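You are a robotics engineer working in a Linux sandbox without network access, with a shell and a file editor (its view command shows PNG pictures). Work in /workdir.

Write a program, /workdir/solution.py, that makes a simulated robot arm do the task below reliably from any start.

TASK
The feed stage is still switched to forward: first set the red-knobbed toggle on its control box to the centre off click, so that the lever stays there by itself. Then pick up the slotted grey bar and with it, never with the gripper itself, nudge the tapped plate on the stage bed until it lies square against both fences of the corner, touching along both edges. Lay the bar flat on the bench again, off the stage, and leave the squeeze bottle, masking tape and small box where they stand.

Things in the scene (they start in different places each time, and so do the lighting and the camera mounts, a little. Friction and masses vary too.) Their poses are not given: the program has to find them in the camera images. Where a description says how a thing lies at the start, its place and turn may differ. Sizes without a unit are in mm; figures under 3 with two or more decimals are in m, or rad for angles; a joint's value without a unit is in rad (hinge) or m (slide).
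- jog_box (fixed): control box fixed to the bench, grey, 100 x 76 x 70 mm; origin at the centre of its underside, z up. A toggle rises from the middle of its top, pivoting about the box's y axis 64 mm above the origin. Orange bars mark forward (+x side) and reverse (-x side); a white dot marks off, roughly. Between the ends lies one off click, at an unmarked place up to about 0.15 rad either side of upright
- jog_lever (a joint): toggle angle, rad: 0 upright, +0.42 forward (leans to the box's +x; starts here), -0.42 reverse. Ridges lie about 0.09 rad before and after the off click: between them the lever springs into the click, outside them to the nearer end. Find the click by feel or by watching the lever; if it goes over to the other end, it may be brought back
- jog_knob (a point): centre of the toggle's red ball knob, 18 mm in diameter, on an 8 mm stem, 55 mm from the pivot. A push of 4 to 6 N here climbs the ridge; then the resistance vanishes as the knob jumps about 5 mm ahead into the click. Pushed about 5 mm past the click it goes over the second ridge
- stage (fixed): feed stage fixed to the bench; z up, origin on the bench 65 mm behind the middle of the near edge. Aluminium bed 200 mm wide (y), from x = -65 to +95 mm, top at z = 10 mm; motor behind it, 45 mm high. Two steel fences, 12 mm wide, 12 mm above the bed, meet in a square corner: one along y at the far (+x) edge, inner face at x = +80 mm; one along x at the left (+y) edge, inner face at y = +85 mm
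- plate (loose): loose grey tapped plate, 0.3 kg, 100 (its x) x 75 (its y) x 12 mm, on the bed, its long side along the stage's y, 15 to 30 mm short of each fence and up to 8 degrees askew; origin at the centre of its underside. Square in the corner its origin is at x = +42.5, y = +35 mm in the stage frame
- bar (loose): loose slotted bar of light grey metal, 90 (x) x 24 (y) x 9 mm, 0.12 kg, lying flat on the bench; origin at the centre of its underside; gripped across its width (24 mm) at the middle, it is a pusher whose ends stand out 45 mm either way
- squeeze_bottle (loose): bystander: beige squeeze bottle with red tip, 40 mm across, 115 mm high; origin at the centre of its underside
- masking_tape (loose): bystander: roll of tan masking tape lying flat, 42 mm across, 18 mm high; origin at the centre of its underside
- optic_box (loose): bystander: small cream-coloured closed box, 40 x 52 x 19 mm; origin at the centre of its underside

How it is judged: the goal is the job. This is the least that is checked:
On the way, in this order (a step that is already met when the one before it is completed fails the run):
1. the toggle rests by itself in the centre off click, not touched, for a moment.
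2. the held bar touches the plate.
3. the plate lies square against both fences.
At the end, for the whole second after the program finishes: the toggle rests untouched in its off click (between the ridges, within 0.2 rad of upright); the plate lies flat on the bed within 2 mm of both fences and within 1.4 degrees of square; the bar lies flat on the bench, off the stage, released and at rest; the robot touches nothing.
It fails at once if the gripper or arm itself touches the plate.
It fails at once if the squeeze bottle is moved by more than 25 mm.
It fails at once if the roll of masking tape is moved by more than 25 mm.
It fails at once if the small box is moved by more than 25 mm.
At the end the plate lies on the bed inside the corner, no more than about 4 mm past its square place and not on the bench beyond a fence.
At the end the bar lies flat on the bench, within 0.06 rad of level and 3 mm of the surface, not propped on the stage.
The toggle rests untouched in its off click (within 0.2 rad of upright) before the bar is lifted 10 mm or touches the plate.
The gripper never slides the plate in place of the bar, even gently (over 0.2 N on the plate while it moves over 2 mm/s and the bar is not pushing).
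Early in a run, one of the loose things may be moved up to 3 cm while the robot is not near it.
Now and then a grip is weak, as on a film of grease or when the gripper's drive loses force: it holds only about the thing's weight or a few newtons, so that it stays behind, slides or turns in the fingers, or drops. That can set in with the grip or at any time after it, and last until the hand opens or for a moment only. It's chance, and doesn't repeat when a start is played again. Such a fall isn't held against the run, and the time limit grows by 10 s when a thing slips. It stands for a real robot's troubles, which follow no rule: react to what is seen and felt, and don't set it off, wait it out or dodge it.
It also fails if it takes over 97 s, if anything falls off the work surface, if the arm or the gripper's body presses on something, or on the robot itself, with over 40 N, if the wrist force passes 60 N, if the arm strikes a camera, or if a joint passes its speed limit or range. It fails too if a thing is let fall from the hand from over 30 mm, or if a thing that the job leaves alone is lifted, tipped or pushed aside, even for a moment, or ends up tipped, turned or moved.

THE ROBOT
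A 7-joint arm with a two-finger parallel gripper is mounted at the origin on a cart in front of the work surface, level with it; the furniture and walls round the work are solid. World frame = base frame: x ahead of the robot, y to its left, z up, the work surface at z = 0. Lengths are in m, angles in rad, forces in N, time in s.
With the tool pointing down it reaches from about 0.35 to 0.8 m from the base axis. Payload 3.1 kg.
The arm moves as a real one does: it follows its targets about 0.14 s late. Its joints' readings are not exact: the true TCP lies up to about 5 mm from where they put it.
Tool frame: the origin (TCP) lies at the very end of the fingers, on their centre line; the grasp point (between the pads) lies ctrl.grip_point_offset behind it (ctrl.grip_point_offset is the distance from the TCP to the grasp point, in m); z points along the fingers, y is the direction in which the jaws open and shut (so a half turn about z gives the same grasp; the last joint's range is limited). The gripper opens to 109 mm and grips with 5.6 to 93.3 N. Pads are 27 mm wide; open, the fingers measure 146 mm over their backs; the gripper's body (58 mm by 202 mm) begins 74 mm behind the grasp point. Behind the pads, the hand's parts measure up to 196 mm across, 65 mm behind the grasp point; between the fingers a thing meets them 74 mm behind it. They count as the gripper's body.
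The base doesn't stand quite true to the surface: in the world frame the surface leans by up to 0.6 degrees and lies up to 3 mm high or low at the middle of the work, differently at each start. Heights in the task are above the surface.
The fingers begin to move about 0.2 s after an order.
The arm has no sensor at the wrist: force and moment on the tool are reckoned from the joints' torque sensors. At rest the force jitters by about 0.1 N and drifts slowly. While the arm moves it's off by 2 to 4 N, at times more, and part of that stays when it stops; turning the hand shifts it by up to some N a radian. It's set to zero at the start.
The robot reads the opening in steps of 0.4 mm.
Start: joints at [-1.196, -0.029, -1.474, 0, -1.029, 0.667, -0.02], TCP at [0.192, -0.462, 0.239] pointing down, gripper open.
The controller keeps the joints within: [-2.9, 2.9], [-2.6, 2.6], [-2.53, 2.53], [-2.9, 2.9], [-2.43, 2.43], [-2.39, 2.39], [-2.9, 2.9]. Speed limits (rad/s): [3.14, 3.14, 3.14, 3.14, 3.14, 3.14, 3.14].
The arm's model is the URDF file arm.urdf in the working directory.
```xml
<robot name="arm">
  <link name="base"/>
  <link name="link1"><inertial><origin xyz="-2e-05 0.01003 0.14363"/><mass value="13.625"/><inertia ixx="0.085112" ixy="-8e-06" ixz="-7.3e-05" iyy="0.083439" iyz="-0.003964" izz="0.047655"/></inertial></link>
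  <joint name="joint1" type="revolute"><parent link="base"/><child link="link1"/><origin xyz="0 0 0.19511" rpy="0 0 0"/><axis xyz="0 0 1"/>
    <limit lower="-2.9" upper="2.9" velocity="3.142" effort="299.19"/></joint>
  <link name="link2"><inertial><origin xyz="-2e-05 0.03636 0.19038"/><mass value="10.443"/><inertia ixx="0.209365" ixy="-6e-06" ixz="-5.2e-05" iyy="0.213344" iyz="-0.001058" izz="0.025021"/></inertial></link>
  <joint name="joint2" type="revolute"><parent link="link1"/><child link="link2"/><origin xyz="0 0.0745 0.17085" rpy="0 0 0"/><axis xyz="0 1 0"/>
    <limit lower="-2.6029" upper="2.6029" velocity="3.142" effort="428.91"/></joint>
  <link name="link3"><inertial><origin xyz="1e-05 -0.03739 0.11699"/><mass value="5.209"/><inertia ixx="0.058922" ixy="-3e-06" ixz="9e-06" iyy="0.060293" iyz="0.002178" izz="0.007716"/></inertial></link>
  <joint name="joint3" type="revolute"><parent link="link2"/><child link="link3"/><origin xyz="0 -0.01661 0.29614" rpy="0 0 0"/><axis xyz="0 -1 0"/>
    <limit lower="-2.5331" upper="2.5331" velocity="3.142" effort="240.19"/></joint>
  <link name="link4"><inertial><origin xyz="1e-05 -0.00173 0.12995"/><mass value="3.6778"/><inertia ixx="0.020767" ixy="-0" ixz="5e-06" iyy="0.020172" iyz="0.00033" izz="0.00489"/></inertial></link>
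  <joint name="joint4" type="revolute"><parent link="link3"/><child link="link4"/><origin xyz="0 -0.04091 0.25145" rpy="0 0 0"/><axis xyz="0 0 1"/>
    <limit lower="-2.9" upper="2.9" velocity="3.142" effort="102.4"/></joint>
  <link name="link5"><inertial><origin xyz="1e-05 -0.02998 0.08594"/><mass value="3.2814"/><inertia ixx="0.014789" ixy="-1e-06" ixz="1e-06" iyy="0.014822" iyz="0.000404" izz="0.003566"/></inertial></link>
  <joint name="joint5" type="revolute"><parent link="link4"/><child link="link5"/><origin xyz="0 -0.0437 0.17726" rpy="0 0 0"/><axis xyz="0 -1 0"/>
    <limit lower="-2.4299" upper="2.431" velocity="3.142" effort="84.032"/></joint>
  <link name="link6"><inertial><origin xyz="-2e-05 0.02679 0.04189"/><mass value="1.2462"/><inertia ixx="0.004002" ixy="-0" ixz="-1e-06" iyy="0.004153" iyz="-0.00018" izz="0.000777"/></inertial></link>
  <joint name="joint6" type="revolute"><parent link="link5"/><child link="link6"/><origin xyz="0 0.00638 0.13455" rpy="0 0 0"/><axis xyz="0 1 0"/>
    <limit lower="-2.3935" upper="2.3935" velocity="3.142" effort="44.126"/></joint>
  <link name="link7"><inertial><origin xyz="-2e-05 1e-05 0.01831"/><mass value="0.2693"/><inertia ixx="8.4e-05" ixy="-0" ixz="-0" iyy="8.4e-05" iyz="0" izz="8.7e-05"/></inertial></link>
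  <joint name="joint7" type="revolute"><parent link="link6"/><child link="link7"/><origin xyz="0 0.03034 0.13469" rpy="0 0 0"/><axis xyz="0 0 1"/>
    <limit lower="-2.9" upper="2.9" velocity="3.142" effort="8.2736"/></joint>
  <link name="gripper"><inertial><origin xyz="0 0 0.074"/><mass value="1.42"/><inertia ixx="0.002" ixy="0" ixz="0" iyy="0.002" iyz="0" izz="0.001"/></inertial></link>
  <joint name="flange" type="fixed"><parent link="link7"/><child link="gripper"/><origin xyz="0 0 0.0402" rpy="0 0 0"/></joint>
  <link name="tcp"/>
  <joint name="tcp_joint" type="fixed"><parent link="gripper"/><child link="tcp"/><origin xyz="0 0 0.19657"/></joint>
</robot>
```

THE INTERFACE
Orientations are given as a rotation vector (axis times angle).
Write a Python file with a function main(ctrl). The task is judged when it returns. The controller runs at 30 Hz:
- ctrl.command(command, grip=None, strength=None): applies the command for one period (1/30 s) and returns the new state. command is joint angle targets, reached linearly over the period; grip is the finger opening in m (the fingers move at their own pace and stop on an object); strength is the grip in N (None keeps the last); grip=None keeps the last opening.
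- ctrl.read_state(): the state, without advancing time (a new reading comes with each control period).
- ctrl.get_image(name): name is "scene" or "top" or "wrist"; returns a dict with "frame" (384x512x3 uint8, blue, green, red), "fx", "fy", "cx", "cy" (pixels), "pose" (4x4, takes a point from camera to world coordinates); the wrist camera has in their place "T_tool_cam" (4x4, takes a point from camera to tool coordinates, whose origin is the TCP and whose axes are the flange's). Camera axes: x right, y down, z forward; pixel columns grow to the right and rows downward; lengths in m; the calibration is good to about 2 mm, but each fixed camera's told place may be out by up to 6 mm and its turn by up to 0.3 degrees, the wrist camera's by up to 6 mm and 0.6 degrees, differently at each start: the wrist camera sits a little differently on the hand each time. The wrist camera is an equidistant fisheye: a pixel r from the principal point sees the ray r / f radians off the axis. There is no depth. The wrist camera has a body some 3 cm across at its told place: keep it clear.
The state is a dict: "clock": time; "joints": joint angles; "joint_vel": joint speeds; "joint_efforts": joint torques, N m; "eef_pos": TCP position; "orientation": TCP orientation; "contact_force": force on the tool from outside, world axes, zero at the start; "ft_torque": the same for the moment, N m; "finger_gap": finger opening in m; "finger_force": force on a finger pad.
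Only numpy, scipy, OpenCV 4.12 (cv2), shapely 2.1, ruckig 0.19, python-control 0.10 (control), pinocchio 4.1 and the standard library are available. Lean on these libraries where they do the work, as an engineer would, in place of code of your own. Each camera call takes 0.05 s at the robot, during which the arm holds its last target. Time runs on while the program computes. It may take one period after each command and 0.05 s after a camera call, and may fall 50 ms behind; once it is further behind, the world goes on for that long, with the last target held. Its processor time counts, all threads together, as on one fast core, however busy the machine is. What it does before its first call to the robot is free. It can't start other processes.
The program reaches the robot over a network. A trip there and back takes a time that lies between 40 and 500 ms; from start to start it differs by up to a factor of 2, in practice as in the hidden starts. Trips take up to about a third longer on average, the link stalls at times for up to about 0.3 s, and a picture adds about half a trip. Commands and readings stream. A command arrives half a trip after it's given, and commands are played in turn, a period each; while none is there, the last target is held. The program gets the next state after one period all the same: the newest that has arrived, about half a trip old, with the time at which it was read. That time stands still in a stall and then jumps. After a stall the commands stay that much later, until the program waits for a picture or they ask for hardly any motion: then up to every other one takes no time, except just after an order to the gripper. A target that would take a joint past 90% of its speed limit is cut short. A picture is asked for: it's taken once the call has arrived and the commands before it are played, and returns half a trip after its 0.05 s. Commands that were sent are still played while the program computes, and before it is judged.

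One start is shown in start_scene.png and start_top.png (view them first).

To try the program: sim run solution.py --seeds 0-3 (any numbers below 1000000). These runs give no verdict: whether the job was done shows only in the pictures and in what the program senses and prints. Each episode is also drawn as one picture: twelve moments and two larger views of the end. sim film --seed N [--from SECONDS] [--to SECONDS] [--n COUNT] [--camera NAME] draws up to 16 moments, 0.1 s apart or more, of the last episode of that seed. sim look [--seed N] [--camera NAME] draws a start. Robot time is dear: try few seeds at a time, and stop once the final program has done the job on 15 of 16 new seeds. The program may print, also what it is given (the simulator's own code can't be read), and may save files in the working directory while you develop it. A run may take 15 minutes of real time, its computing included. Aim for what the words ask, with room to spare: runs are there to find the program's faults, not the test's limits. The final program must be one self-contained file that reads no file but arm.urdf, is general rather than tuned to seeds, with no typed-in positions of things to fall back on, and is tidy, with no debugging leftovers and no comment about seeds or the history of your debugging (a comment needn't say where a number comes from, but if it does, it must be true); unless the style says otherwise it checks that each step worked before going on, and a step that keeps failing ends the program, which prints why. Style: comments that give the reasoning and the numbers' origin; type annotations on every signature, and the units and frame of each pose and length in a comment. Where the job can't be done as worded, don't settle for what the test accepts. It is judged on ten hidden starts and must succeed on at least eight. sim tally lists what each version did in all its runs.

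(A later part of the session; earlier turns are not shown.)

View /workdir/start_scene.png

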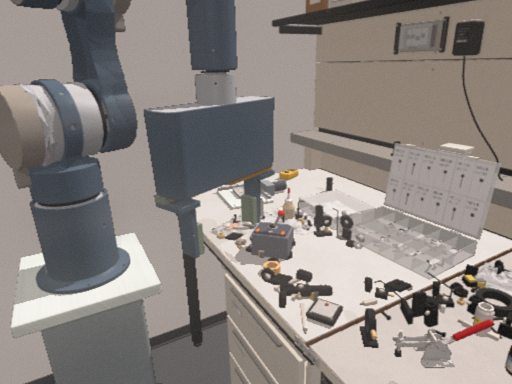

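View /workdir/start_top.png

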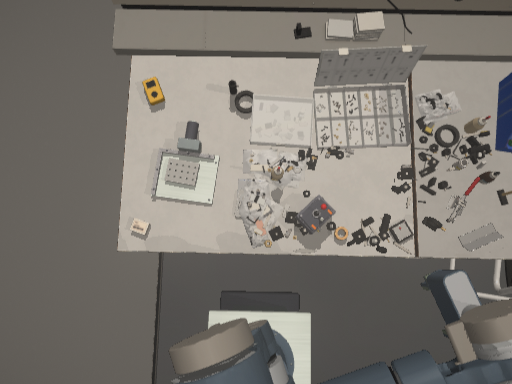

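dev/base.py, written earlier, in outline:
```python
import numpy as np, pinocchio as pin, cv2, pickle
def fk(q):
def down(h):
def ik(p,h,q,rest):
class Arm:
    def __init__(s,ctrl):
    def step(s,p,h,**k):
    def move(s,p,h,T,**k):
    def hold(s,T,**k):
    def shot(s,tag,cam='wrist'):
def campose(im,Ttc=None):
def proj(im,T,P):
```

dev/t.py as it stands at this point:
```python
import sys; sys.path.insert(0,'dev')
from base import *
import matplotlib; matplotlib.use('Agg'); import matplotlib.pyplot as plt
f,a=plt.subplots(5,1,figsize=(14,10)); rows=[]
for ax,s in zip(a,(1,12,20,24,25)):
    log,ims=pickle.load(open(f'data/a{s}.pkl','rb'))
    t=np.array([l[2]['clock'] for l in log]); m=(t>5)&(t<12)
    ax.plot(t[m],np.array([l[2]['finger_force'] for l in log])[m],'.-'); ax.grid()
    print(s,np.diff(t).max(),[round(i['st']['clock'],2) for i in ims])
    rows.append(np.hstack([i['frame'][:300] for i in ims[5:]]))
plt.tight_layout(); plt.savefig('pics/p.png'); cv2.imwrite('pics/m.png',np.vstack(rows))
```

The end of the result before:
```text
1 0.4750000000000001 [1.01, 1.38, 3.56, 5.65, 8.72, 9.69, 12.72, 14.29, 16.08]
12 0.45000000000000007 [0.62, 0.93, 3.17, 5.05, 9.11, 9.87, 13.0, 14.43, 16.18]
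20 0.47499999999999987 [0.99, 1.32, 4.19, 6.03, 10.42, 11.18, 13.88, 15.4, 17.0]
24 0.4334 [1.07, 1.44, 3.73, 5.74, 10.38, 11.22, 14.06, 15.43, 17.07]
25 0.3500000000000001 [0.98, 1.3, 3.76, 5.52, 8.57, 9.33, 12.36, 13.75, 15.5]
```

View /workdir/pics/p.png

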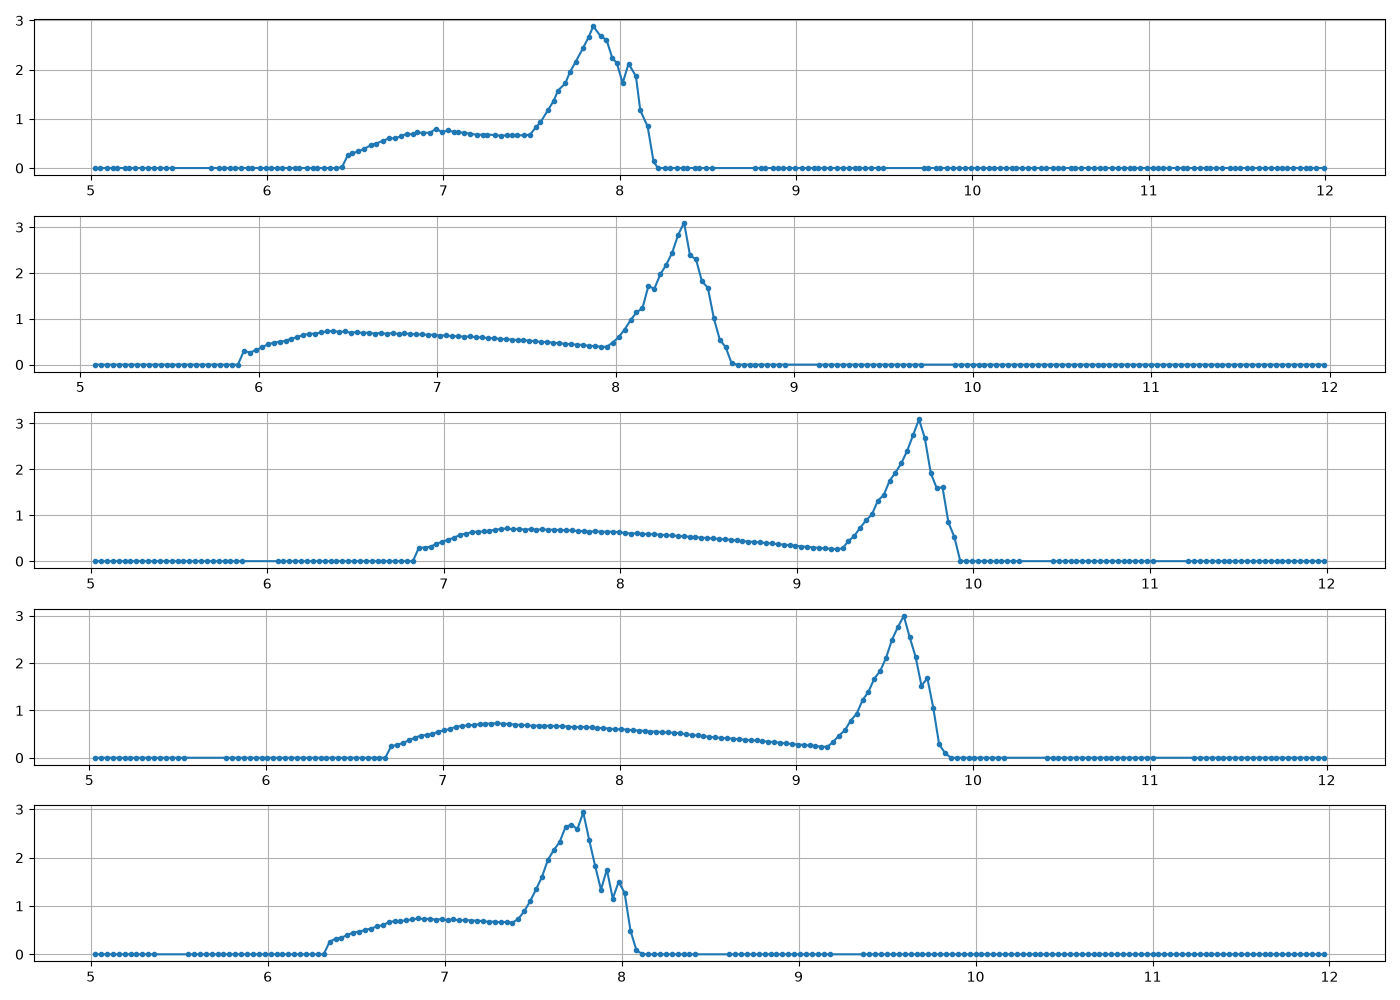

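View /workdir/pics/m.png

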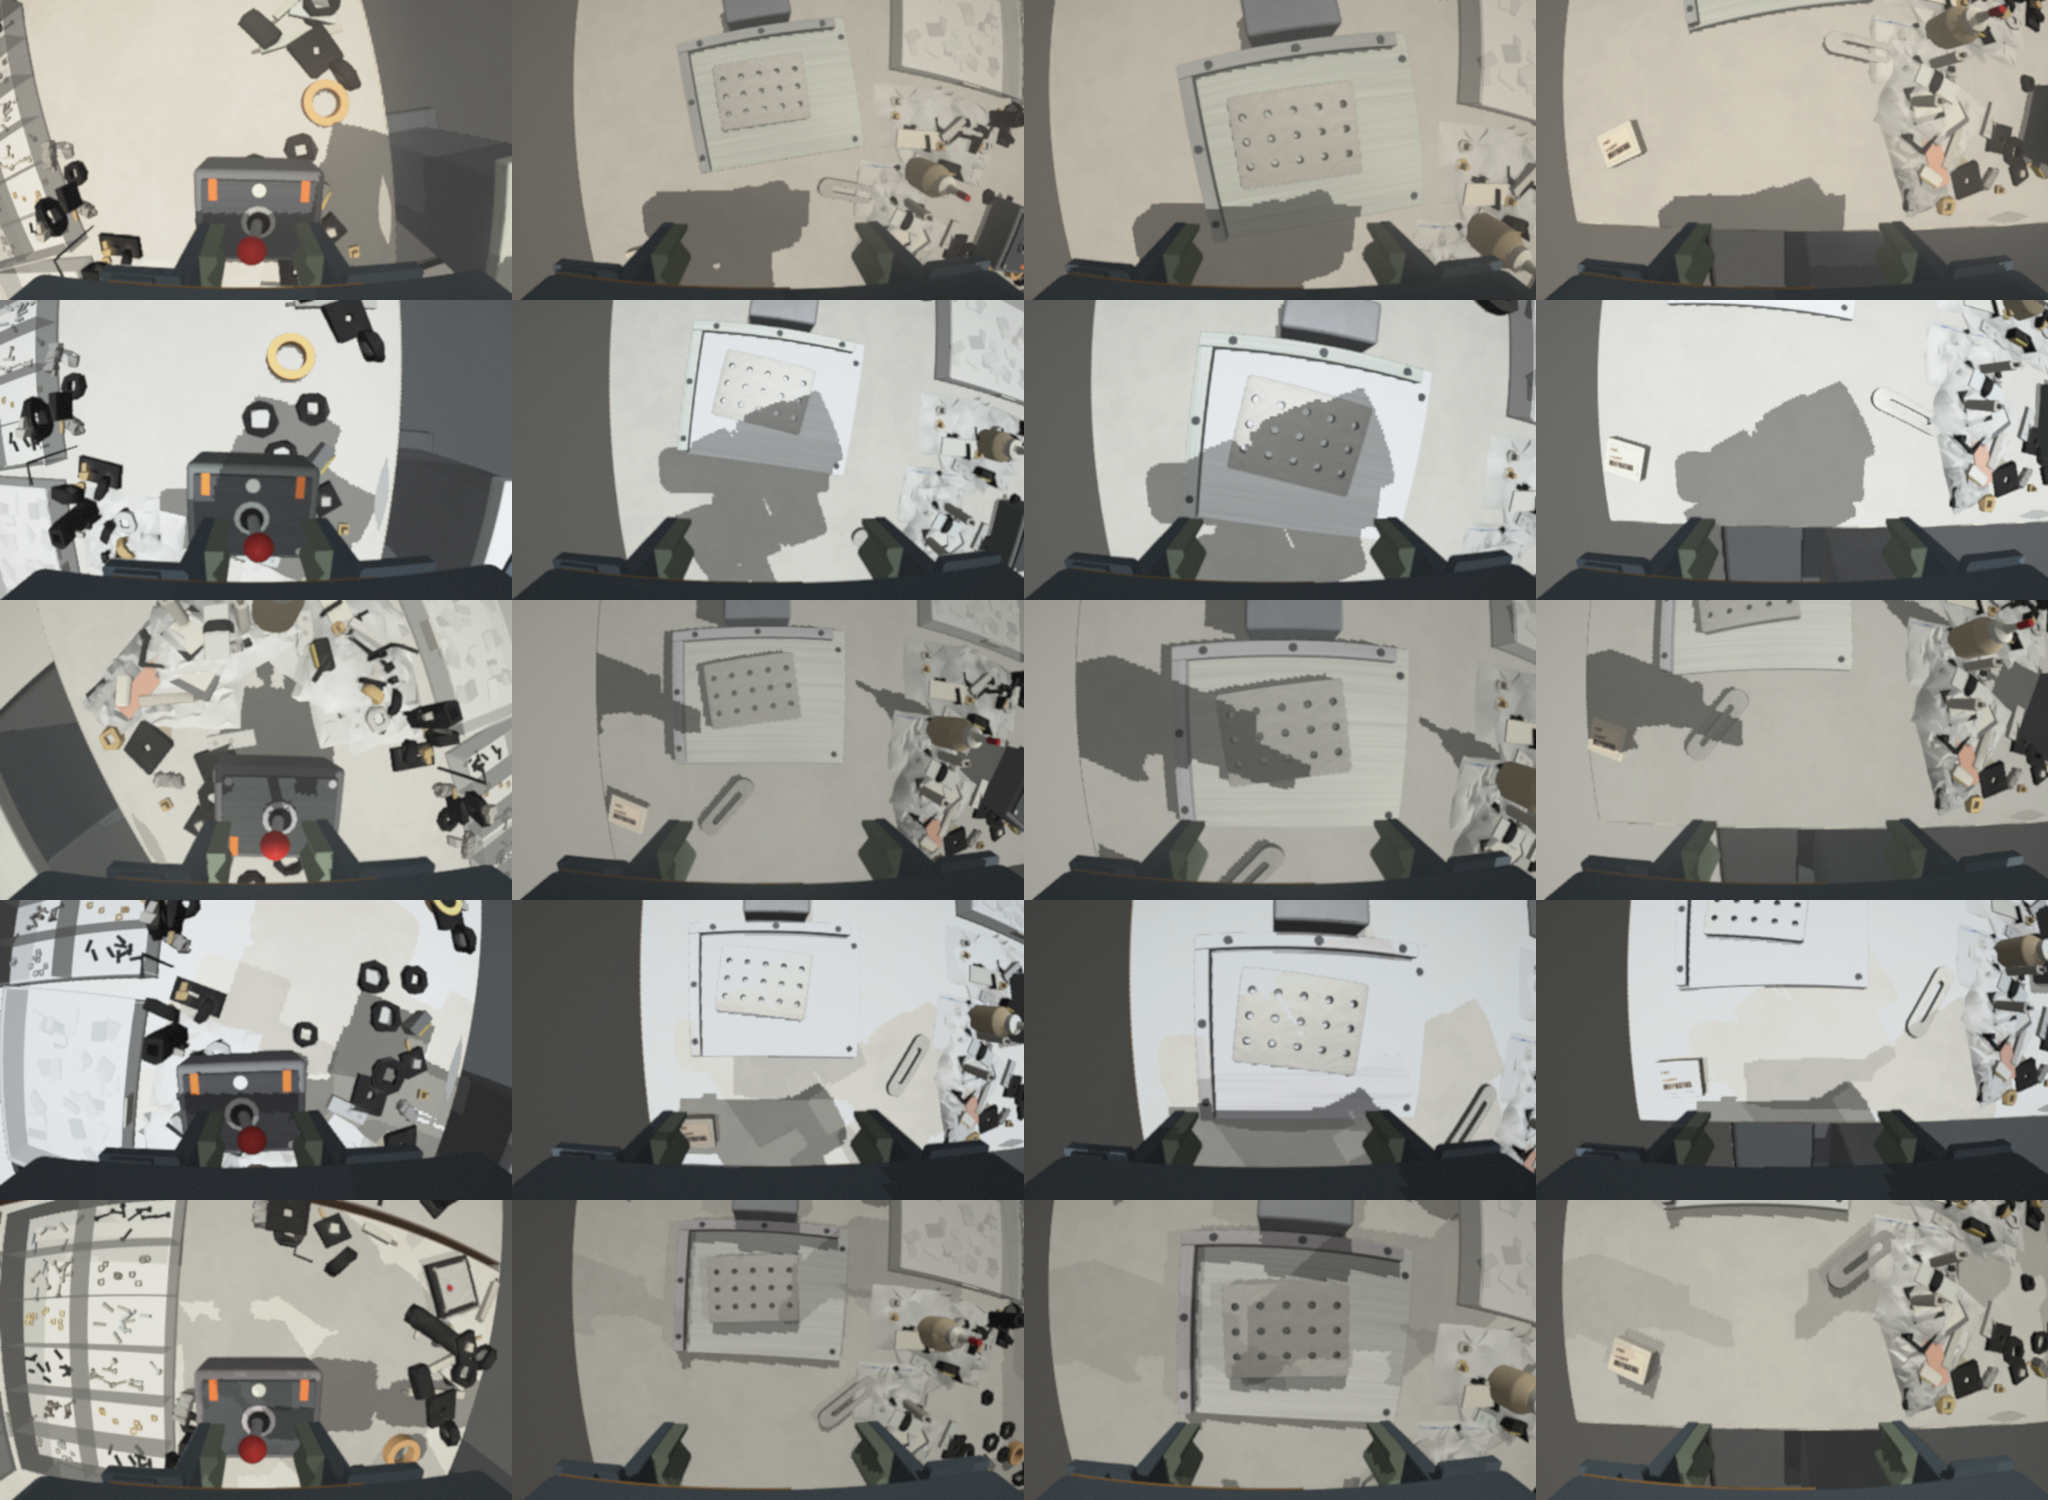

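```bash
cd /workdir; cat > dev/p1_vision.py <<'E'
"""Switch the feed stage off, then square the plate in its corner with the slotted bar.

The top camera gives rough places; the wrist camera, calibrated on the robot's own fingers,
gives the exact ones; the toggle's click and the height of the bench are found by feel.

Conventions. Lengths are in m, angles in rad, forces in N and times in s, except in the edge
models, which are written in mm. A *pose* is [x, y, z, yaw] of an upright frame (z up), in the
world frame as the joint readings give it unless a comment says otherwise. The *hand frame* is
the upright frame at the TCP whose x axis points to the wrist camera's side and whose y axis
runs along the jaws' travel.
"""
from __future__ import annotations

from dataclasses import dataclass
from typing import Any, Callable, Sequence

import cv2
import numpy as np
import pinocchio as pin
import ruckig
from numpy.typing import ArrayLike
from scipy import fft, ndimage
from shapely import geometry

Array = np.ndarray
MM = 1e-3
PERIOD = 1 / 30  # s, one control period

# Sizes from the task description (m, each in its own thing's frame).
PIVOT_Z, LEVER, KNOB_RADIUS = 0.064, 0.055, 0.009
LEVER_END, LEVER_OFF = 0.42, 0.2  # rad: the end positions; the most that "off" may lean
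BED_Z, FENCE_Z = 0.010, 0.022
BED_BOUNDS = (-0.065, -0.100, 0.095, 0.100)  # x min, y min, x max, y max
CORNER = np.array([0.080, 0.085])  # the fences' inner faces, stage x and y
PLATE_HALF = np.array([0.0375, 0.050])  # along the stage's x and y
BAR_HALF, BAR_WIDTH = 0.045, 0.024
BOTTLE_RADIUS, BOTTLE_HEIGHT = 0.020, 0.115
PAD_HALF, FINGER_THICKNESS = 0.0135, 0.0185  # 27 mm pads; (146 - 109) / 2 mm
BODY_HALF = (0.029, 0.101)  # the gripper's body, hand x and y
BODY_Z = 0.076  # the hand's wide parts begin this far above the TCP


class Failure(Exception):
    """A step that cannot be completed; the message says why."""


# ---------------------------------------------------------------- frames

def wrap(angle: float, period: float = 2 * np.pi) -> float:
    """The equivalent angle nearest to zero."""
    return (angle + period / 2) % period - period / 2


def rot_z(yaw: float) -> Array:
    c, s = np.cos(yaw), np.sin(yaw)
    return np.array([[c, -s, 0.0], [s, c, 0.0], [0.0, 0.0, 1.0]])


def to_world(pose: Array, points: ArrayLike) -> Array:
    """Points (m) from the frame of a pose to the frame that the pose is given in."""
    return np.asarray(points, float) @ rot_z(pose[3]).T + pose[:3]


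def to_local(pose: Array, points: ArrayLike) -> Array:
    """The inverse of to_world."""
    return (np.asarray(points, float) - pose[:3]) @ rot_z(pose[3])


def shifted(pose: Array, x: float = 0.0, y: float = 0.0, z: float = 0.0, yaw: float = 0.0) -> Array:
    """The pose moved by x, y, z (m) along its own axes and turned by yaw."""
    return np.r_[to_world(pose, [x, y, z]), pose[3] + yaw]


def relative(frame: Array, pose: Array) -> Array:
    """The pose as seen from another pose's frame."""
    return np.r_[to_local(frame, pose[:3]), wrap(pose[3] - frame[3])]


def footprint(pose: Array, half_x: float, half_y: float) -> geometry.Polygon:
    """A rectangle centred on the pose, seen from above (m)."""
    corners = [(sx * half_x, sy * half_y, 0) for sx, sy in ((1, 1), (-1, 1), (-1, -1), (1, -1))]
    return geometry.Polygon(to_world(pose, corners)[:, :2])


# ---------------------------------------------------------------- edge models

@dataclass
class Outline:
    """Points along the edges of a thing, in its own frame. Its material is left of the tangent."""

    points: Array  # m
    tangents: Array  # unit vectors
    sign: Array  # +1: brighter on the left, -1: darker on the left, 0: depends on the light
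    foot: Array  # True at the foot of a wall, which shows only from the wall's open side

    def seen_from(self, eye: Array) -> Outline:
        """Without the feet that are hidden from a camera at eye (m, in the thing's frame)."""
        sight = eye - self.points
        slant = np.cross(sight, self.tangents)[:, 2] / sight[:, 2]
        keep = ~self.foot | (slant > 0.12)  # any steeper, foot and top blur into one edge
        return Outline(self.points[keep], self.tangents[keep], self.sign[keep], self.foot[keep])


def join(*parts: Outline) -> Outline:
    return Outline(*(np.concatenate([getattr(part, name) for part in parts])
                     for name in ("points", "tangents", "sign", "foot")))


def line(corners: ArrayLike, sign: int = 0, step: float = 2.0) -> Outline:
    """A chain of straight edges through corners (x, y, z in mm), with a point every step mm."""
    corners = np.asarray(corners, float)
    points, tangents = [], []
    for start, end in zip(corners[:-1], corners[1:]):
        length = np.linalg.norm(end - start)
        count = max(1, round(length / step))
        points += [start + (end - start) * (i + 0.5) / count for i in range(count)]
        tangents += [(end - start) / length] * count
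    return Outline(np.array(points) * MM, np.array(tangents),
                   np.full(len(points), float(sign)), np.zeros(len(points), bool))


def arc(x: float, y: float, z: float, radius: float, sign: int = 0, step: float = 2.0,
        span: tuple[float, float] = (0.0, 2 * np.pi)) -> Outline:
    """A level circle, or the part of it between two angles (lengths in mm)."""
    angles = np.linspace(*span, round(radius * abs(span[1] - span[0]) / step) + 1)
    ring = np.c_[x + radius * np.cos(angles), y + radius * np.sin(angles), np.full_like(angles, z)]
    return line(ring, sign, np.inf)


def rectangle(x0: float, x1: float, y0: float, y1: float, z: float, sign: int = 0) -> Outline:
    """A level rectangle (mm)."""
    return line([(x0, y0, z), (x1, y0, z), (x1, y1, z), (x0, y1, z), (x0, y0, z)], sign)


def oval(half_length: float, radius: float, z: float) -> Outline:
    """A level strip along x with round ends (mm)."""
    c = half_length - radius
    return join(line([(-c, -radius, z), (c, -radius, z)]), line([(c, radius, z), (-c, radius, z)]),
                arc(c, 0, z, radius, step=1.2, span=(-np.pi / 2, np.pi / 2)),
                arc(-c, 0, z, radius, step=1.2, span=(np.pi / 2, 3 * np.pi / 2)))


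def wall(top: Outline, height: float, hollow: bool = False) -> Outline:
    """The top edge of a wall and its foot, height mm below; a hollow's wall faces inward."""
    tangents = -top.tangents if hollow else top.tangents
    return join(Outline(top.points, tangents, top.sign, top.foot),
                Outline(top.points - [0, 0, height * MM], tangents, top.sign, ~top.foot))


# Main sizes are the task's; slot, holes, screws and markings were measured in wrist pictures.
BAR = join(wall(oval(45, 12, 9), 9), wall(oval(29, 4, 9), 9, hollow=True))
BAR_TOP = join(oval(45, 12, 9), oval(29, 4, 9))
BAR_SURROUND = join(oval(53, 20, 9), oval(59, 26, 9)).points  # bare bench round a free-lying bar
# The plate's frame is taken with its axes along the stage's: 75 mm in x, 100 mm in y.
HOLE_CENTRES = [(x, y) for x in (-20, 0, 20) for y in (-40, -20, 0, 20, 40)]
HOLES = join(*(arc(x, y, 12, 3.2, sign=-1) for x, y in HOLE_CENTRES))
PLATE = join(wall(rectangle(-37.5, 37.5, -50, 50, 12), 12),
             *(arc(x, y, 12, 3.2) for x, y in HOLE_CENTRES))
STAGE = join(
    wall(line([(-60, 85, 22), (80, 85, 22), (80, -85, 22)]), 12),
    line([(92, -85, 22), (92, 97, 22), (-60, 97, 22)]),
    wall(line([(-65, 85, 10), (-65, -100, 10), (95, -100, 10)]), 10),
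    *(arc(x, y, 22.5, 3.6, -1, 0.7) for x, y in ((86, -70), (86, 0), (86, 70), (20, 91), (-45, 91))),
    *(arc(x, y, 10.5, 3.3, -1, 0.7) for x, y in ((-55, -90), (70, -93))))
BOX = join(
    arc(0, 0, 71, 13, 1), arc(0, 0, 71, 8.5, -1), arc(0, -23.5, 70, 5.3, 1),  # collar, white dot
    arc(-38, 28, 70, 3.5, 1), arc(38, 28, 70, 3.5, 1), rectangle(-44, 44, -33, 33, 70),  # lid
    rectangle(-37.5, -30.5, -32, -15, 70, 1), rectangle(30.5, 37.5, -32, -15, 70, 1))  # orange bars
# A finger's edges in the hand frame (mm, y from the pad's face), triangulated from two openings.
FINGER_EDGES = ([(13.6, 17.9, 60), (12.7, 16.6, 0), (12.3, 0, 0)],
                [(12.3, 9.3, 0), (13.1, 8.7, 46.5), (-6, 8.7, 46.5)],
                [(-12.4, 0, 0), (-12.5, 0, 35)])


def fingers(gap: float) -> Outline:
    """Both fingers at an opening (m), in the hand frame."""
    return join(*(line([(x, side * (gap / MM / 2 + y), z) for x, y, z in chain], step=1.5)
                  for side in (1, -1) for chain in FINGER_EDGES))


# ---------------------------------------------------------------- vision

@dataclass
class View:
    """A picture with its camera model."""

    frame: Array  # blue, green, red as floats
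    focal: Array  # pixels
    centre: Array  # pixels
    pose: Array  # 4x4, camera to world, m
    fisheye: bool
    clear: Array  # 1 where the hand does not block the view, else 0

    @property
    def eye(self) -> Array:
        return self.pose[:3, 3]

    def project(self, points: Array) -> Array:
        """World points (m) to pixels."""
        cam = (points - self.eye) @ self.pose[:3, :3]
        radius = np.hypot(cam[..., 0], cam[..., 1]) + 1e-12
        scale = np.arctan2(radius, cam[..., 2]) / radius if self.fisheye else 1 / cam[..., 2]
        return self.centre + self.focal * cam[..., :2] * scale[..., None]

    def ray(self, pixel: Array) -> Array:
        """The unit direction (world) that a pixel sees."""
        xy = (pixel - self.centre) / self.focal
        r = np.linalg.norm(xy)
        angle = r if self.fisheye else np.arctan(r)
        return self.pose[:3, :3] @ np.r_[xy * np.sin(angle) / (r + 1e-12), np.cos(angle)]

    def onto(self, points: Array, z: float) -> Array:
        """World points (m) slid along their lines of sight to height z."""
        return self.eye + (points - self.eye) * (z - self.eye[2]) / (points[..., 2:] - self.eye[2])


def sample(image: Array, pixels: Array) -> Array:
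    return cv2.remap(image, pixels.astype(np.float32), None, cv2.INTER_LINEAR)


def edge_fields(view: View, pixels: Array) -> list[Array]:
    """Edge directions over a grid of pixels, as complex numbers: signed, unsigned, mere presence.

    Logarithms and a saturating norm make a faint edge in shadow count like a hard one in the light.
    """
    image = cv2.GaussianBlur(np.log(sample(view.frame, pixels) + 10), (0, 0), 0.7)
    gradient = (cv2.Sobel(image, -1, 1, 0) + 1j * cv2.Sobel(image, -1, 0, 1)) / 8
    energy = (np.abs(gradient) ** 2).mean(2) + 0.012 ** 2  # the floor keeps pixel noise out
    clear = cv2.erode(sample(view.clear, pixels), np.ones((5, 5), np.uint8))
    signed = clear * gradient.mean(2) / np.sqrt(energy)
    unsigned = clear * (gradient ** 2).mean(2) / energy  # squaring doubles the angle: no polarity
    return [ndimage.gaussian_filter(field, 0.7) for field in (signed, unsigned, np.abs(unsigned))]


def search(view: View, outline: Outline, guess: Array, reach: float, turn: float, cell: float,
           bare: Array = np.zeros((0, 3)), count: int = 1) -> list[tuple[Array, float]]:
    """The best poses within reach (m) and turn (rad) of a guess, each with a score of at most 1.

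    The picture is rectified to a level grid of cell m and correlated with the outline at each
    yaw. Edges at the bare points (m, in the thing's frame) count against a pose.
    """
    outline = outline.seen_from(to_local(guess, view.eye))
    edges = len(outline.points)
    level = guess[2] + np.median(outline.points[:, 2])
    size = np.hypot(*outline.points[:, :2].T).max()
    yaws = guess[3] + np.linspace(-turn, turn, 2 * int(np.ceil(turn * size / (2 * cell))) + 1)
    points = np.vstack([outline.points, bare, outline.points + MM * outline.tangents])
    flats = np.array([view.onto(to_world(np.r_[guess[:3], yaw], points), level) for yaw in yaws])
    flats = (flats[..., :2] - guess[:2]) / cell
    low, high = np.floor(flats.min((0, 1))).astype(int), np.ceil(flats.max((0, 1))).astype(int)
    steps = int(np.ceil(reach / cell))
    xs, ys = (guess[i] + cell * (low[i] - steps + np.arange(fft.next_fast_len(n + 2 * steps + 1)))
              for i, n in enumerate(high - low))
    grid = np.dstack([*np.meshgrid(xs, ys), np.full((len(ys), len(xs)), level)])
    spectra = [fft.fft2(field) for field in edge_fields(view, view.project(grid))]

    scores = []
    for flat in flats:
        on_edges, on_bare, ahead = np.split(flat, [edges, edges + len(bare)])
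        normal = 1j * np.exp(1j * np.arctan2(*(ahead - on_edges).T[::-1]))
        terms = ((on_edges, outline.sign * normal), (on_edges, (outline.sign == 0) * normal ** 2),
                 (on_bare, np.full(len(bare), -0.6)))
        total = 0
        for spectrum, (cells, values) in zip(spectra, terms):
            if values.any():
                template = np.zeros(spectrum.shape, np.complex64)
                np.add.at(template, tuple(np.rint(cells - low).astype(int).T[::-1]), values / len(values))
                total = total + spectrum * fft.fft2(template).conj()
        scores.append(fft.ifft2(total).real[:2 * steps + 1, :2 * steps + 1])

    best, best_yaw = np.max(scores, 0), yaws[np.argmax(scores, 0)]
    found = []
    for _ in range(count):
        row, col = np.unravel_index(best.argmax(), best.shape)
        place = guess[:2] + cell * np.array([col - steps, row - steps])
        found.append((np.r_[place, guess[2], best_yaw[row, col]], float(best[row, col])))
        cv2.circle(best, (int(col), int(row)), int(0.03 / cell), -1, -1)  # next: 30 mm or more away
    return found


def refine(view: View, outline: Outline, guess: Array, height_doubt: float) -> tuple[Array, float]:
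    """Fit a pose to sub-pixel edges; also returns the share of the outline that lies on an edge.

    height_doubt (m) is how far the guess's z may be out; the apparent size settles the rest.
    """
    outline = outline.seen_from(to_local(guess, view.eye))
    prior = np.diag((0.7 / np.array([0.02, 0.02, height_doubt, 0.3])) ** 2)  # 0.7 px per edge point
    pose = guess.copy()
    for span in (2.5, 2.0, 1.5, 1.5):  # pixels searched either side of each model point
        pixels = view.project(to_world(pose, outline.points))
        along = view.project(to_world(pose, outline.points + MM * outline.tangents)) - pixels
        along /= np.linalg.norm(along, axis=1, keepdims=True)
        normals = np.c_[along[:, 1], -along[:, 0]]
        offsets = np.arange(-span - 1.0, span + 1.01, 0.25)
        probes = pixels[:, None] + offsets[:, None] * normals[:, None]
        visible = sample(view.clear, probes).min(1) > 0.5
        profile = np.mean([sample(view.frame, probes + k * along[:, None]) for k in (-0.7, 0, 0.7)], 0)
        slope = (profile[:, 6:] - profile[:, :-6]) / (1.5 * (profile.mean((1, 2), keepdims=True) + 10))
        sign = outline.sign[:, None]
        strength = np.where(sign == 0, np.sqrt((slope ** 2).mean(2)), sign * slope.mean(2))
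        inner, offsets = strength[:, 1:-1], offsets[4:-4]
        peaks = (inner >= strength[:, :-2]) & (inner >= strength[:, 2:]) & (inner > 0)
        merit = peaks * inner ** 2 / (inner ** 2 + 0.02 ** 2)  # saturates above 2 % per pixel
        pick = (merit * np.exp(-0.5 * (offsets / span) ** 2)).argmax(1)
        miss, weight = offsets[pick], visible * merit[np.arange(len(pick)), pick]
        nudged = [view.project(to_world(pose + 1e-5 * axis, outline.points)) for axis in np.eye(4)]
        jacobian = ((np.array(nudged) - pixels) * normals).sum(2).T / 1e-5
        change = np.zeros(4)
        for _ in range(4):  # Cauchy weights, so that shadows and clutter do not pull
            robust = weight / (1 + ((miss - jacobian @ change) / (span / 3)) ** 2)
            change = np.linalg.solve(jacobian.T * robust @ jacobian + prior,
                                     jacobian.T @ (robust * miss) + prior @ (guess - pose))
        pose += change
    on_edge = weight * (np.abs(miss - jacobian @ change) < 0.8)
    return pose, float(on_edge.sum() / max(visible.sum(), 0.4 * len(visible)))


def locate(view: View, outline: Outline, guess: Array, reach: float, turn: float,
           height_doubt: float) -> tuple[Array, float]:
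    """Search near a guess on a grid as fine as the picture, then refine."""
    cell = np.linalg.norm(view.eye - guess[:3]) / view.focal[0]
    return refine(view, outline, search(view, outline, guess, reach, turn, cell)[0][0], height_doubt)


def red_blobs(view: View) -> list[tuple[Array, int]]:
    """Centre (pixels) and area of each red patch, largest first; orange has too much green."""
    blue, green, red = cv2.split(view.frame)
    mask = (red > 1.7 * green + 8) & (red > 1.7 * blue + 8) & (green < 1.45 * blue + 8)
    count, _, stats, centres = cv2.connectedComponentsWithStats(mask.astype(np.uint8))
    blobs = [(centres[i], int(stats[i, cv2.CC_STAT_AREA])) for i in range(1, count)]
    return sorted(blobs, key=lambda blob: -blob[1])


def unblocked(view: View, hand: Array, gap: float) -> Array:
    """The mask of a wrist picture without the hand (4x4, hand to world) at an opening (m)."""
    clear = np.ones(view.frame.shape[:2], np.float32)

    def pixels(points: ArrayLike) -> Array:
        return np.rint(view.project(np.asarray(points) @ hand[:3, :3].T + hand[:3, 3])).astype(np.int32)

    # Outlines in the hand frame (m) of the body's lower edge, the fingers and their carriers.
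    edge = pixels([(0.024, y, 0.0855) for y in np.linspace(0.2, -0.2, 21)])
    cv2.fillPoly(clear, [np.vstack([edge, [(2000, 2000), (-2000, 2000)]]).astype(np.int32)], 0)
    for side in (1, -1):
        for ys, zs in (((0.0, FINGER_THICKNESS), (0.0, 0.075)), ((0.01, 0.05), (0.06, 0.085))):
            corners = [(x, side * (gap / 2 + y), z) for x in (-PAD_HALF, PAD_HALF) for y in ys for z in zs]
            cv2.fillConvexPoly(clear, cv2.convexHull(pixels(corners)), 0)
    return clear
E
cat > dev/off.py <<'E'
import sys,time,pickle; sys.path.insert(0,'dev')
from p1_vision import *
import base
np.set_printoptions(precision=4,suppress=True,linewidth=200)
FLIP=np.diag([-1,1,-1,1.])
def mk(im,mount,hand=None):
    H=base.fk(im['st']['joints'])@FLIP if hand is None else hand
    v=View(im['frame'].astype(np.float32),np.array([im['fx'],im['fy']]),np.array([im['cx'],im['cy']]),H@mount,True,np.ones((384,512),np.float32))
    if hand is None: v.clear=unblocked(v,H,im['st']['finger_gap'])
    return v
def load(name):
    log,ims=pickle.load(open(f'data/{name}.pkl','rb'))[:2]; t=ims[0]
    top=View(t['frame'].astype(np.float32),np.array([t['fx'],t['fy']]),np.array([t['cx'],t['cy']]),t['pose'],False,np.ones((384,512),np.float32))
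    w=[i for i in ims if 'T_tool_cam' in i]; m=FLIP@w[0]['T_tool_cam']
    p,su=locate(mk(w[0],m,np.eye(4)),fingers(w[0]['st']['finger_gap']),np.zeros(4),.009,0,.006)
    M=np.eye(4); M[:3,:3]=rot_z(p[3]); M[:3,3]=p[:3]; m=np.linalg.inv(M)@m
    return top,[mk(i,m) for i in w],w,log
def draw(img,v,o,p,col,s):
    o=o.seen_from(to_local(p,v.eye))
    for u in v.project(to_world(p,o.points)): cv2.circle(img,tuple(np.rint((u+.5)*s-.5).astype(int).tolist()),0,col,-1)
def big(v,s): return cv2.resize((v.frame*(.6+.4*v.clear[...,None])).astype(np.uint8),None,fx=s,fy=s,interpolation=cv2.INTER_CUBIC)
def orth(v,pose,z,half,res):
    g=np.arange(-half,half+1e-9,res); X,Y=np.meshgrid(g,-g); px=v.project(to_world(pose,np.dstack([X,Y,z+0*X]))).astype(np.float32)
    return cv2.remap(v.frame,px,None,cv2.INTER_CUBIC), sample(v.clear,px)
E
cat > dev/tw.py <<'E'
from off import *
acc={k:[] for k in ('s22','s10','p','bar','box')}
for name,idx,bidx in [('p1',(3,4,5,7,8,12,13),(3,7,8,9))]+[(f'a{s}',(5,6),(5,7)) for s in (1,12,20,24,25)]:
    top,V,w,_=load(name); pl=search(top,HOLES,np.array([.57,0,.01,0]),.45,.6,.002)[0][0]
    for i in idx:
        v=V[i]; p0,s0=locate(v,PLATE,pl,.04,.1,.006); st,su=locate(v,STAGE,shifted(p0,-.02,-.0125,-.01),.02,.2,.004)
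        p2,s2=refine(v,PLATE,np.r_[p0[:2],st[2]+.01,p0[3]],.0001)
        print(name,i,st,'%.2f'%su,'free',relative(st,p0)*1e3,'%.2f'%s0,'tied',relative(st,p2)*1e3,'%.2f'%s2)
        acc['s22'].append(orth(v,st,.022,.11,.00025)); acc['s10'].append(orth(v,st,.01,.11,.00025)); acc['p'].append(orth(v,p0,.012,.055,.000125))
    for i in bidx:
        v=V[i]; t0=time.process_time(); c=search(v,BAR_TOP,np.array([.48,.22,st[2],0]),.22,np.pi/2,.0014,BAR_SURROUND,12); dt=time.process_time()-t0
        c=[k for k in c if not footprint(shifted(st,.06),.14,.11).contains(geometry.Point(k[0][:2]))][:3]
        r=[locate(v,BAR,k[0],.008,.1,.001) for k in c]
        print('   bar',i,[(k[0][[0,1,3]].round(3).tolist(),round(k[1],2),round(q[1],2)) for k,q in zip(c,r)],r[0][0],round(dt,2))
        if r[0][1]>.5: acc['bar'].append(orth(v,r[0][0],.009,.055,.000125))
import matplotlib; matplotlib.use('Agg'); import matplotlib.pyplot as plt
f,a=plt.subplots(2,2,figsize=(18,18))
for ax,k,h in zip(a.ravel(),acc,(110,110,55,55)):
    m=sum(o/np.median(o[c>.5])*c[...,None] for o,c in acc[k]).mean(2)/(sum(c for o,c in acc[k])+1e-6); ax.imshow(m,cmap='gray',extent=(-h,h,-h,h),vmin=.5,vmax=1.2); ax.locator_params(nbins=22)
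    o={'s22':STAGE,'s10':STAGE,'p':PLATE,'bar':BAR}[k]; z={'s22':.022,'s10':.01,'p':.012,'bar':.009}[k]; P=o.points[np.abs(o.points[:,2]-z)<.001]*1e3; ax.plot(P[:,0],P[:,1],'r.',ms=1.5)
plt.tight_layout(); plt.savefig('pics/p.png')
E
python dev/tw.py
```

View /workdir/pics/p.png

```text
p1 3 [ 0.5685  0.2129  0.0036 -0.2068] 0.71 free [25.7603 18.6981 15.3759 66.6277] 0.77 tied [24.9003 18.6772 10.0552 74.1363] 0.61
p1 4 [ 0.5691  0.2129  0.0043 -0.2117] 0.61 free [24.8235 18.5831 12.6265 73.0588] 0.77 tied [23.9442 18.3171 10.0502 71.2443] 0.74
p1 5 [ 0.5696  0.2132  0.0051 -0.2112] 0.61 free [24.0102 18.1916 10.5326 73.5115] 0.75 tied [23.864  18.1454 10.0535 73.3318] 0.80
p1 7 [ 0.5689  0.2113  0.0046 -0.2054] 0.83 free [25.0995 17.5569  9.8078 63.9884] 0.97 tied [24.9832 17.6109  9.9909 64.3254] 0.97
p1 8 [ 0.5691  0.2103  0.0043 -0.206 ] 0.90 free [25.5    19.0565  9.587  67.183 ] 0.96 tied [25.1705 19.1699  9.9851 67.1276] 0.95
p1 12 [ 0.569   0.2107  0.0053 -0.2052] 0.75 free [25.8193 18.9669  9.0801 66.7857] 0.95 tied [25.0444 19.2189  9.9717 66.7196] 0.94
p1 13 [ 0.5701  0.2127  0.0051 -0.2035] 0.73 free [24.3653 18.0915 11.7317 61.7404] 0.87 tied [24.5658 18.0202 10.3178 61.168 ] 0.83
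   bar 3 [([0.43, 0.251, 1.329], 0.62, 0.76), ([0.437, 0.28, 1.39], 0.18, 0.52), ([0.472, 0.441, 0.0], 0.17, 0.22)] [0.4246 0.2533 0.0053 1.3532] 0.21
   bar 7 [([0.424, 0.249, 1.329], 0.49, 0.63), ([0.29, 0.294, 0.0], 0.28, 0.27), ([0.29, 0.381, 0.0], 0.25, 0.36)] [0.4238 0.2502 0.0051 1.3614] 0.21
   bar 8 [([0.425, 0.255, 1.329], 0.43, 0.66), ([0.42, 0.226, 1.39], 0.22, 0.46), ([0.291, 0.375, 0.0], 0.21, 0.29)] [0.4249 0.2505 0.0046 1.3332] 0.22
   bar 9 [([0.425, 0.255, 1.329], 0.31, 0.73), ([0.446, 0.406, -1.39], 0.24, 0.31), ([0.292, 0.371, 0.0], 0.21, 0.35)] [0.4254 0.2513 0.0063 1.3457] 0.22
a1 5 [ 0.6355  0.1805 -0.0002  0.167 ] 0.75 free [ 17.2714  10.8316  14.2389 -25.0188] 0.72 tied [ 17.6599  10.6491  10.027  -24.6484] 0.65
a1 6 [0.6352 0.1811 0.0006 0.167 ] 0.77 free [ 17.5401  11.3043  13.5189 -24.3431] 0.75 tied [ 17.2217  10.8795  10.0946 -26.9262] 0.53
   bar 5 [([0.53, 0.086, 1.39], 0.2, 0.62), ([0.472, 0.438, -0.06], 0.17, 0.17), ([0.677, 0.003, 1.51], 0.17, 0.34)] [0.5299 0.0816 0.0003 1.4174] 0.21
   bar 7 [([0.418, 0.36, -1.208], 0.24, 0.24), ([0.288, 0.153, 0.0], 0.21, 0.4), ([0.378, 0.437, -0.06], 0.21, 0.2)] [ 0.4169  0.3624  0.0004 -1.1678] 0.22
a12 5 [ 0.6356  0.2499  0.0021 -0.1416] 0.84 free [  17.2358    8.1295   14.1051 -109.0108] 0.70 tied [  17.7123    8.2822   10.0648 -112.2863] 0.65
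a12 6 [ 0.6348  0.2506  0.0025 -0.1408] 0.81 free [  17.6638    8.4629   11.6782 -108.2749] 0.81 tied [  17.3437    8.2157   10.123  -107.0953] 0.78
   bar 5 [([0.523, 0.359, -1.329], 0.22, 0.15), ([0.466, 0.213, -0.846], 0.19, 0.16), ([0.483, 0.44, 0.0], 0.19, 0.19)] [ 0.5214  0.3633  0.0023 -1.4919] 0.21
   bar 7 [([0.46, 0.1, 1.148], 0.32, 0.49), ([0.294, 0.305, -0.06], 0.24, 0.36), ([0.449, 0.161, 0.483], 0.23, 0.17)] [0.4614 0.0976 0.0026 1.1976] 0.21
a20 5 [ 0.5689  0.2397  0.0005 -0.    ] 0.87 free [ 18.0438   5.8471  10.4931 137.1214] 0.93 tied [ 18.0918   5.8748  10.0185 136.5675] 0.93
a20 6 [0.5693 0.2403 0.0016 0.002 ] 0.87 free [ 18.2321   6.069   10.2505 135.0849] 0.83 tied [ 18.2269   6.0468  10.0218 135.0701] 0.82
   bar 5 [([0.446, 0.279, -0.725], 0.65, 0.73), ([0.455, 0.406, 1.39], 0.21, 0.27), ([0.554, 0.396, 1.45], 0.17, 0.28)] [ 0.4463  0.279   0.0013 -0.72  ] 0.21
   bar 7 [([0.446, 0.277, -0.725], 0.37, 0.57), ([0.322, 0.238, -1.571], 0.18, 0.23), ([0.323, 0.129, -1.51], 0.17, 0.3)] [ 0.4468  0.2769  0.0031 -0.7215] 0.21
a24 5 [ 0.5483  0.2878  0.0037 -0.012 ] 0.76 free [  20.5472   12.838    14.5369 -112.5257] 0.67 tied [  20.6537   12.6407   10.0166 -114.2043] 0.61
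a24 6 [ 0.5477  0.2886  0.0044 -0.0111] 0.75 free [  20.6528   13.2322   13.3424 -119.7187] 0.72 tied [  20.817    12.6256   10.075  -124.0485] 0.64
   bar 5 [([0.472, 0.114, -0.544], 0.65, 0.78), ([0.69, -0.001, 1.51], 0.27, 0.29), ([0.406, 0.22, 0.483], 0.19, 0.29)] [ 0.4721  0.1135  0.0044 -0.5194] 0.21
   bar 7 [([0.472, 0.112, -0.544], 0.55, 0.75), ([0.348, 0.283, -1.571], 0.29, 0.3), ([0.379, 0.441, 0.0], 0.19, 0.19)] [ 0.4721  0.1127  0.0041 -0.5182] 0.21
a25 5 [ 0.6439  0.1953 -0.0003 -0.0676] 0.83 free [12.2658  7.594  11.7993 83.8215] 0.85 tied [12.3388  7.6568 10.0308 83.6314] 0.85
a25 6 [ 0.6432  0.1961  0.0003 -0.0657] 0.81 free [12.4168  7.5209 11.191  80.6036] 0.83 tied [12.3309  7.4984 10.069  79.4757] 0.78
   bar 5 [([0.519, 0.086, -0.846], 0.36, 0.67), ([0.679, 0.0, -1.571], 0.21, 0.38), ([0.47, 0.441, -0.06], 0.2, 0.31)] [ 0.5191  0.0842 -0.0003 -0.8797] 0.21
   bar 7 [([0.288, 0.153, 0.06], 0.24, 0.44), ([0.381, 0.44, -0.06], 0.23, 0.22), ([0.592, 0.436, 0.0], 0.23, 0.23)] [0.2874 0.1514 0.0004 0.1143] 0.21
```

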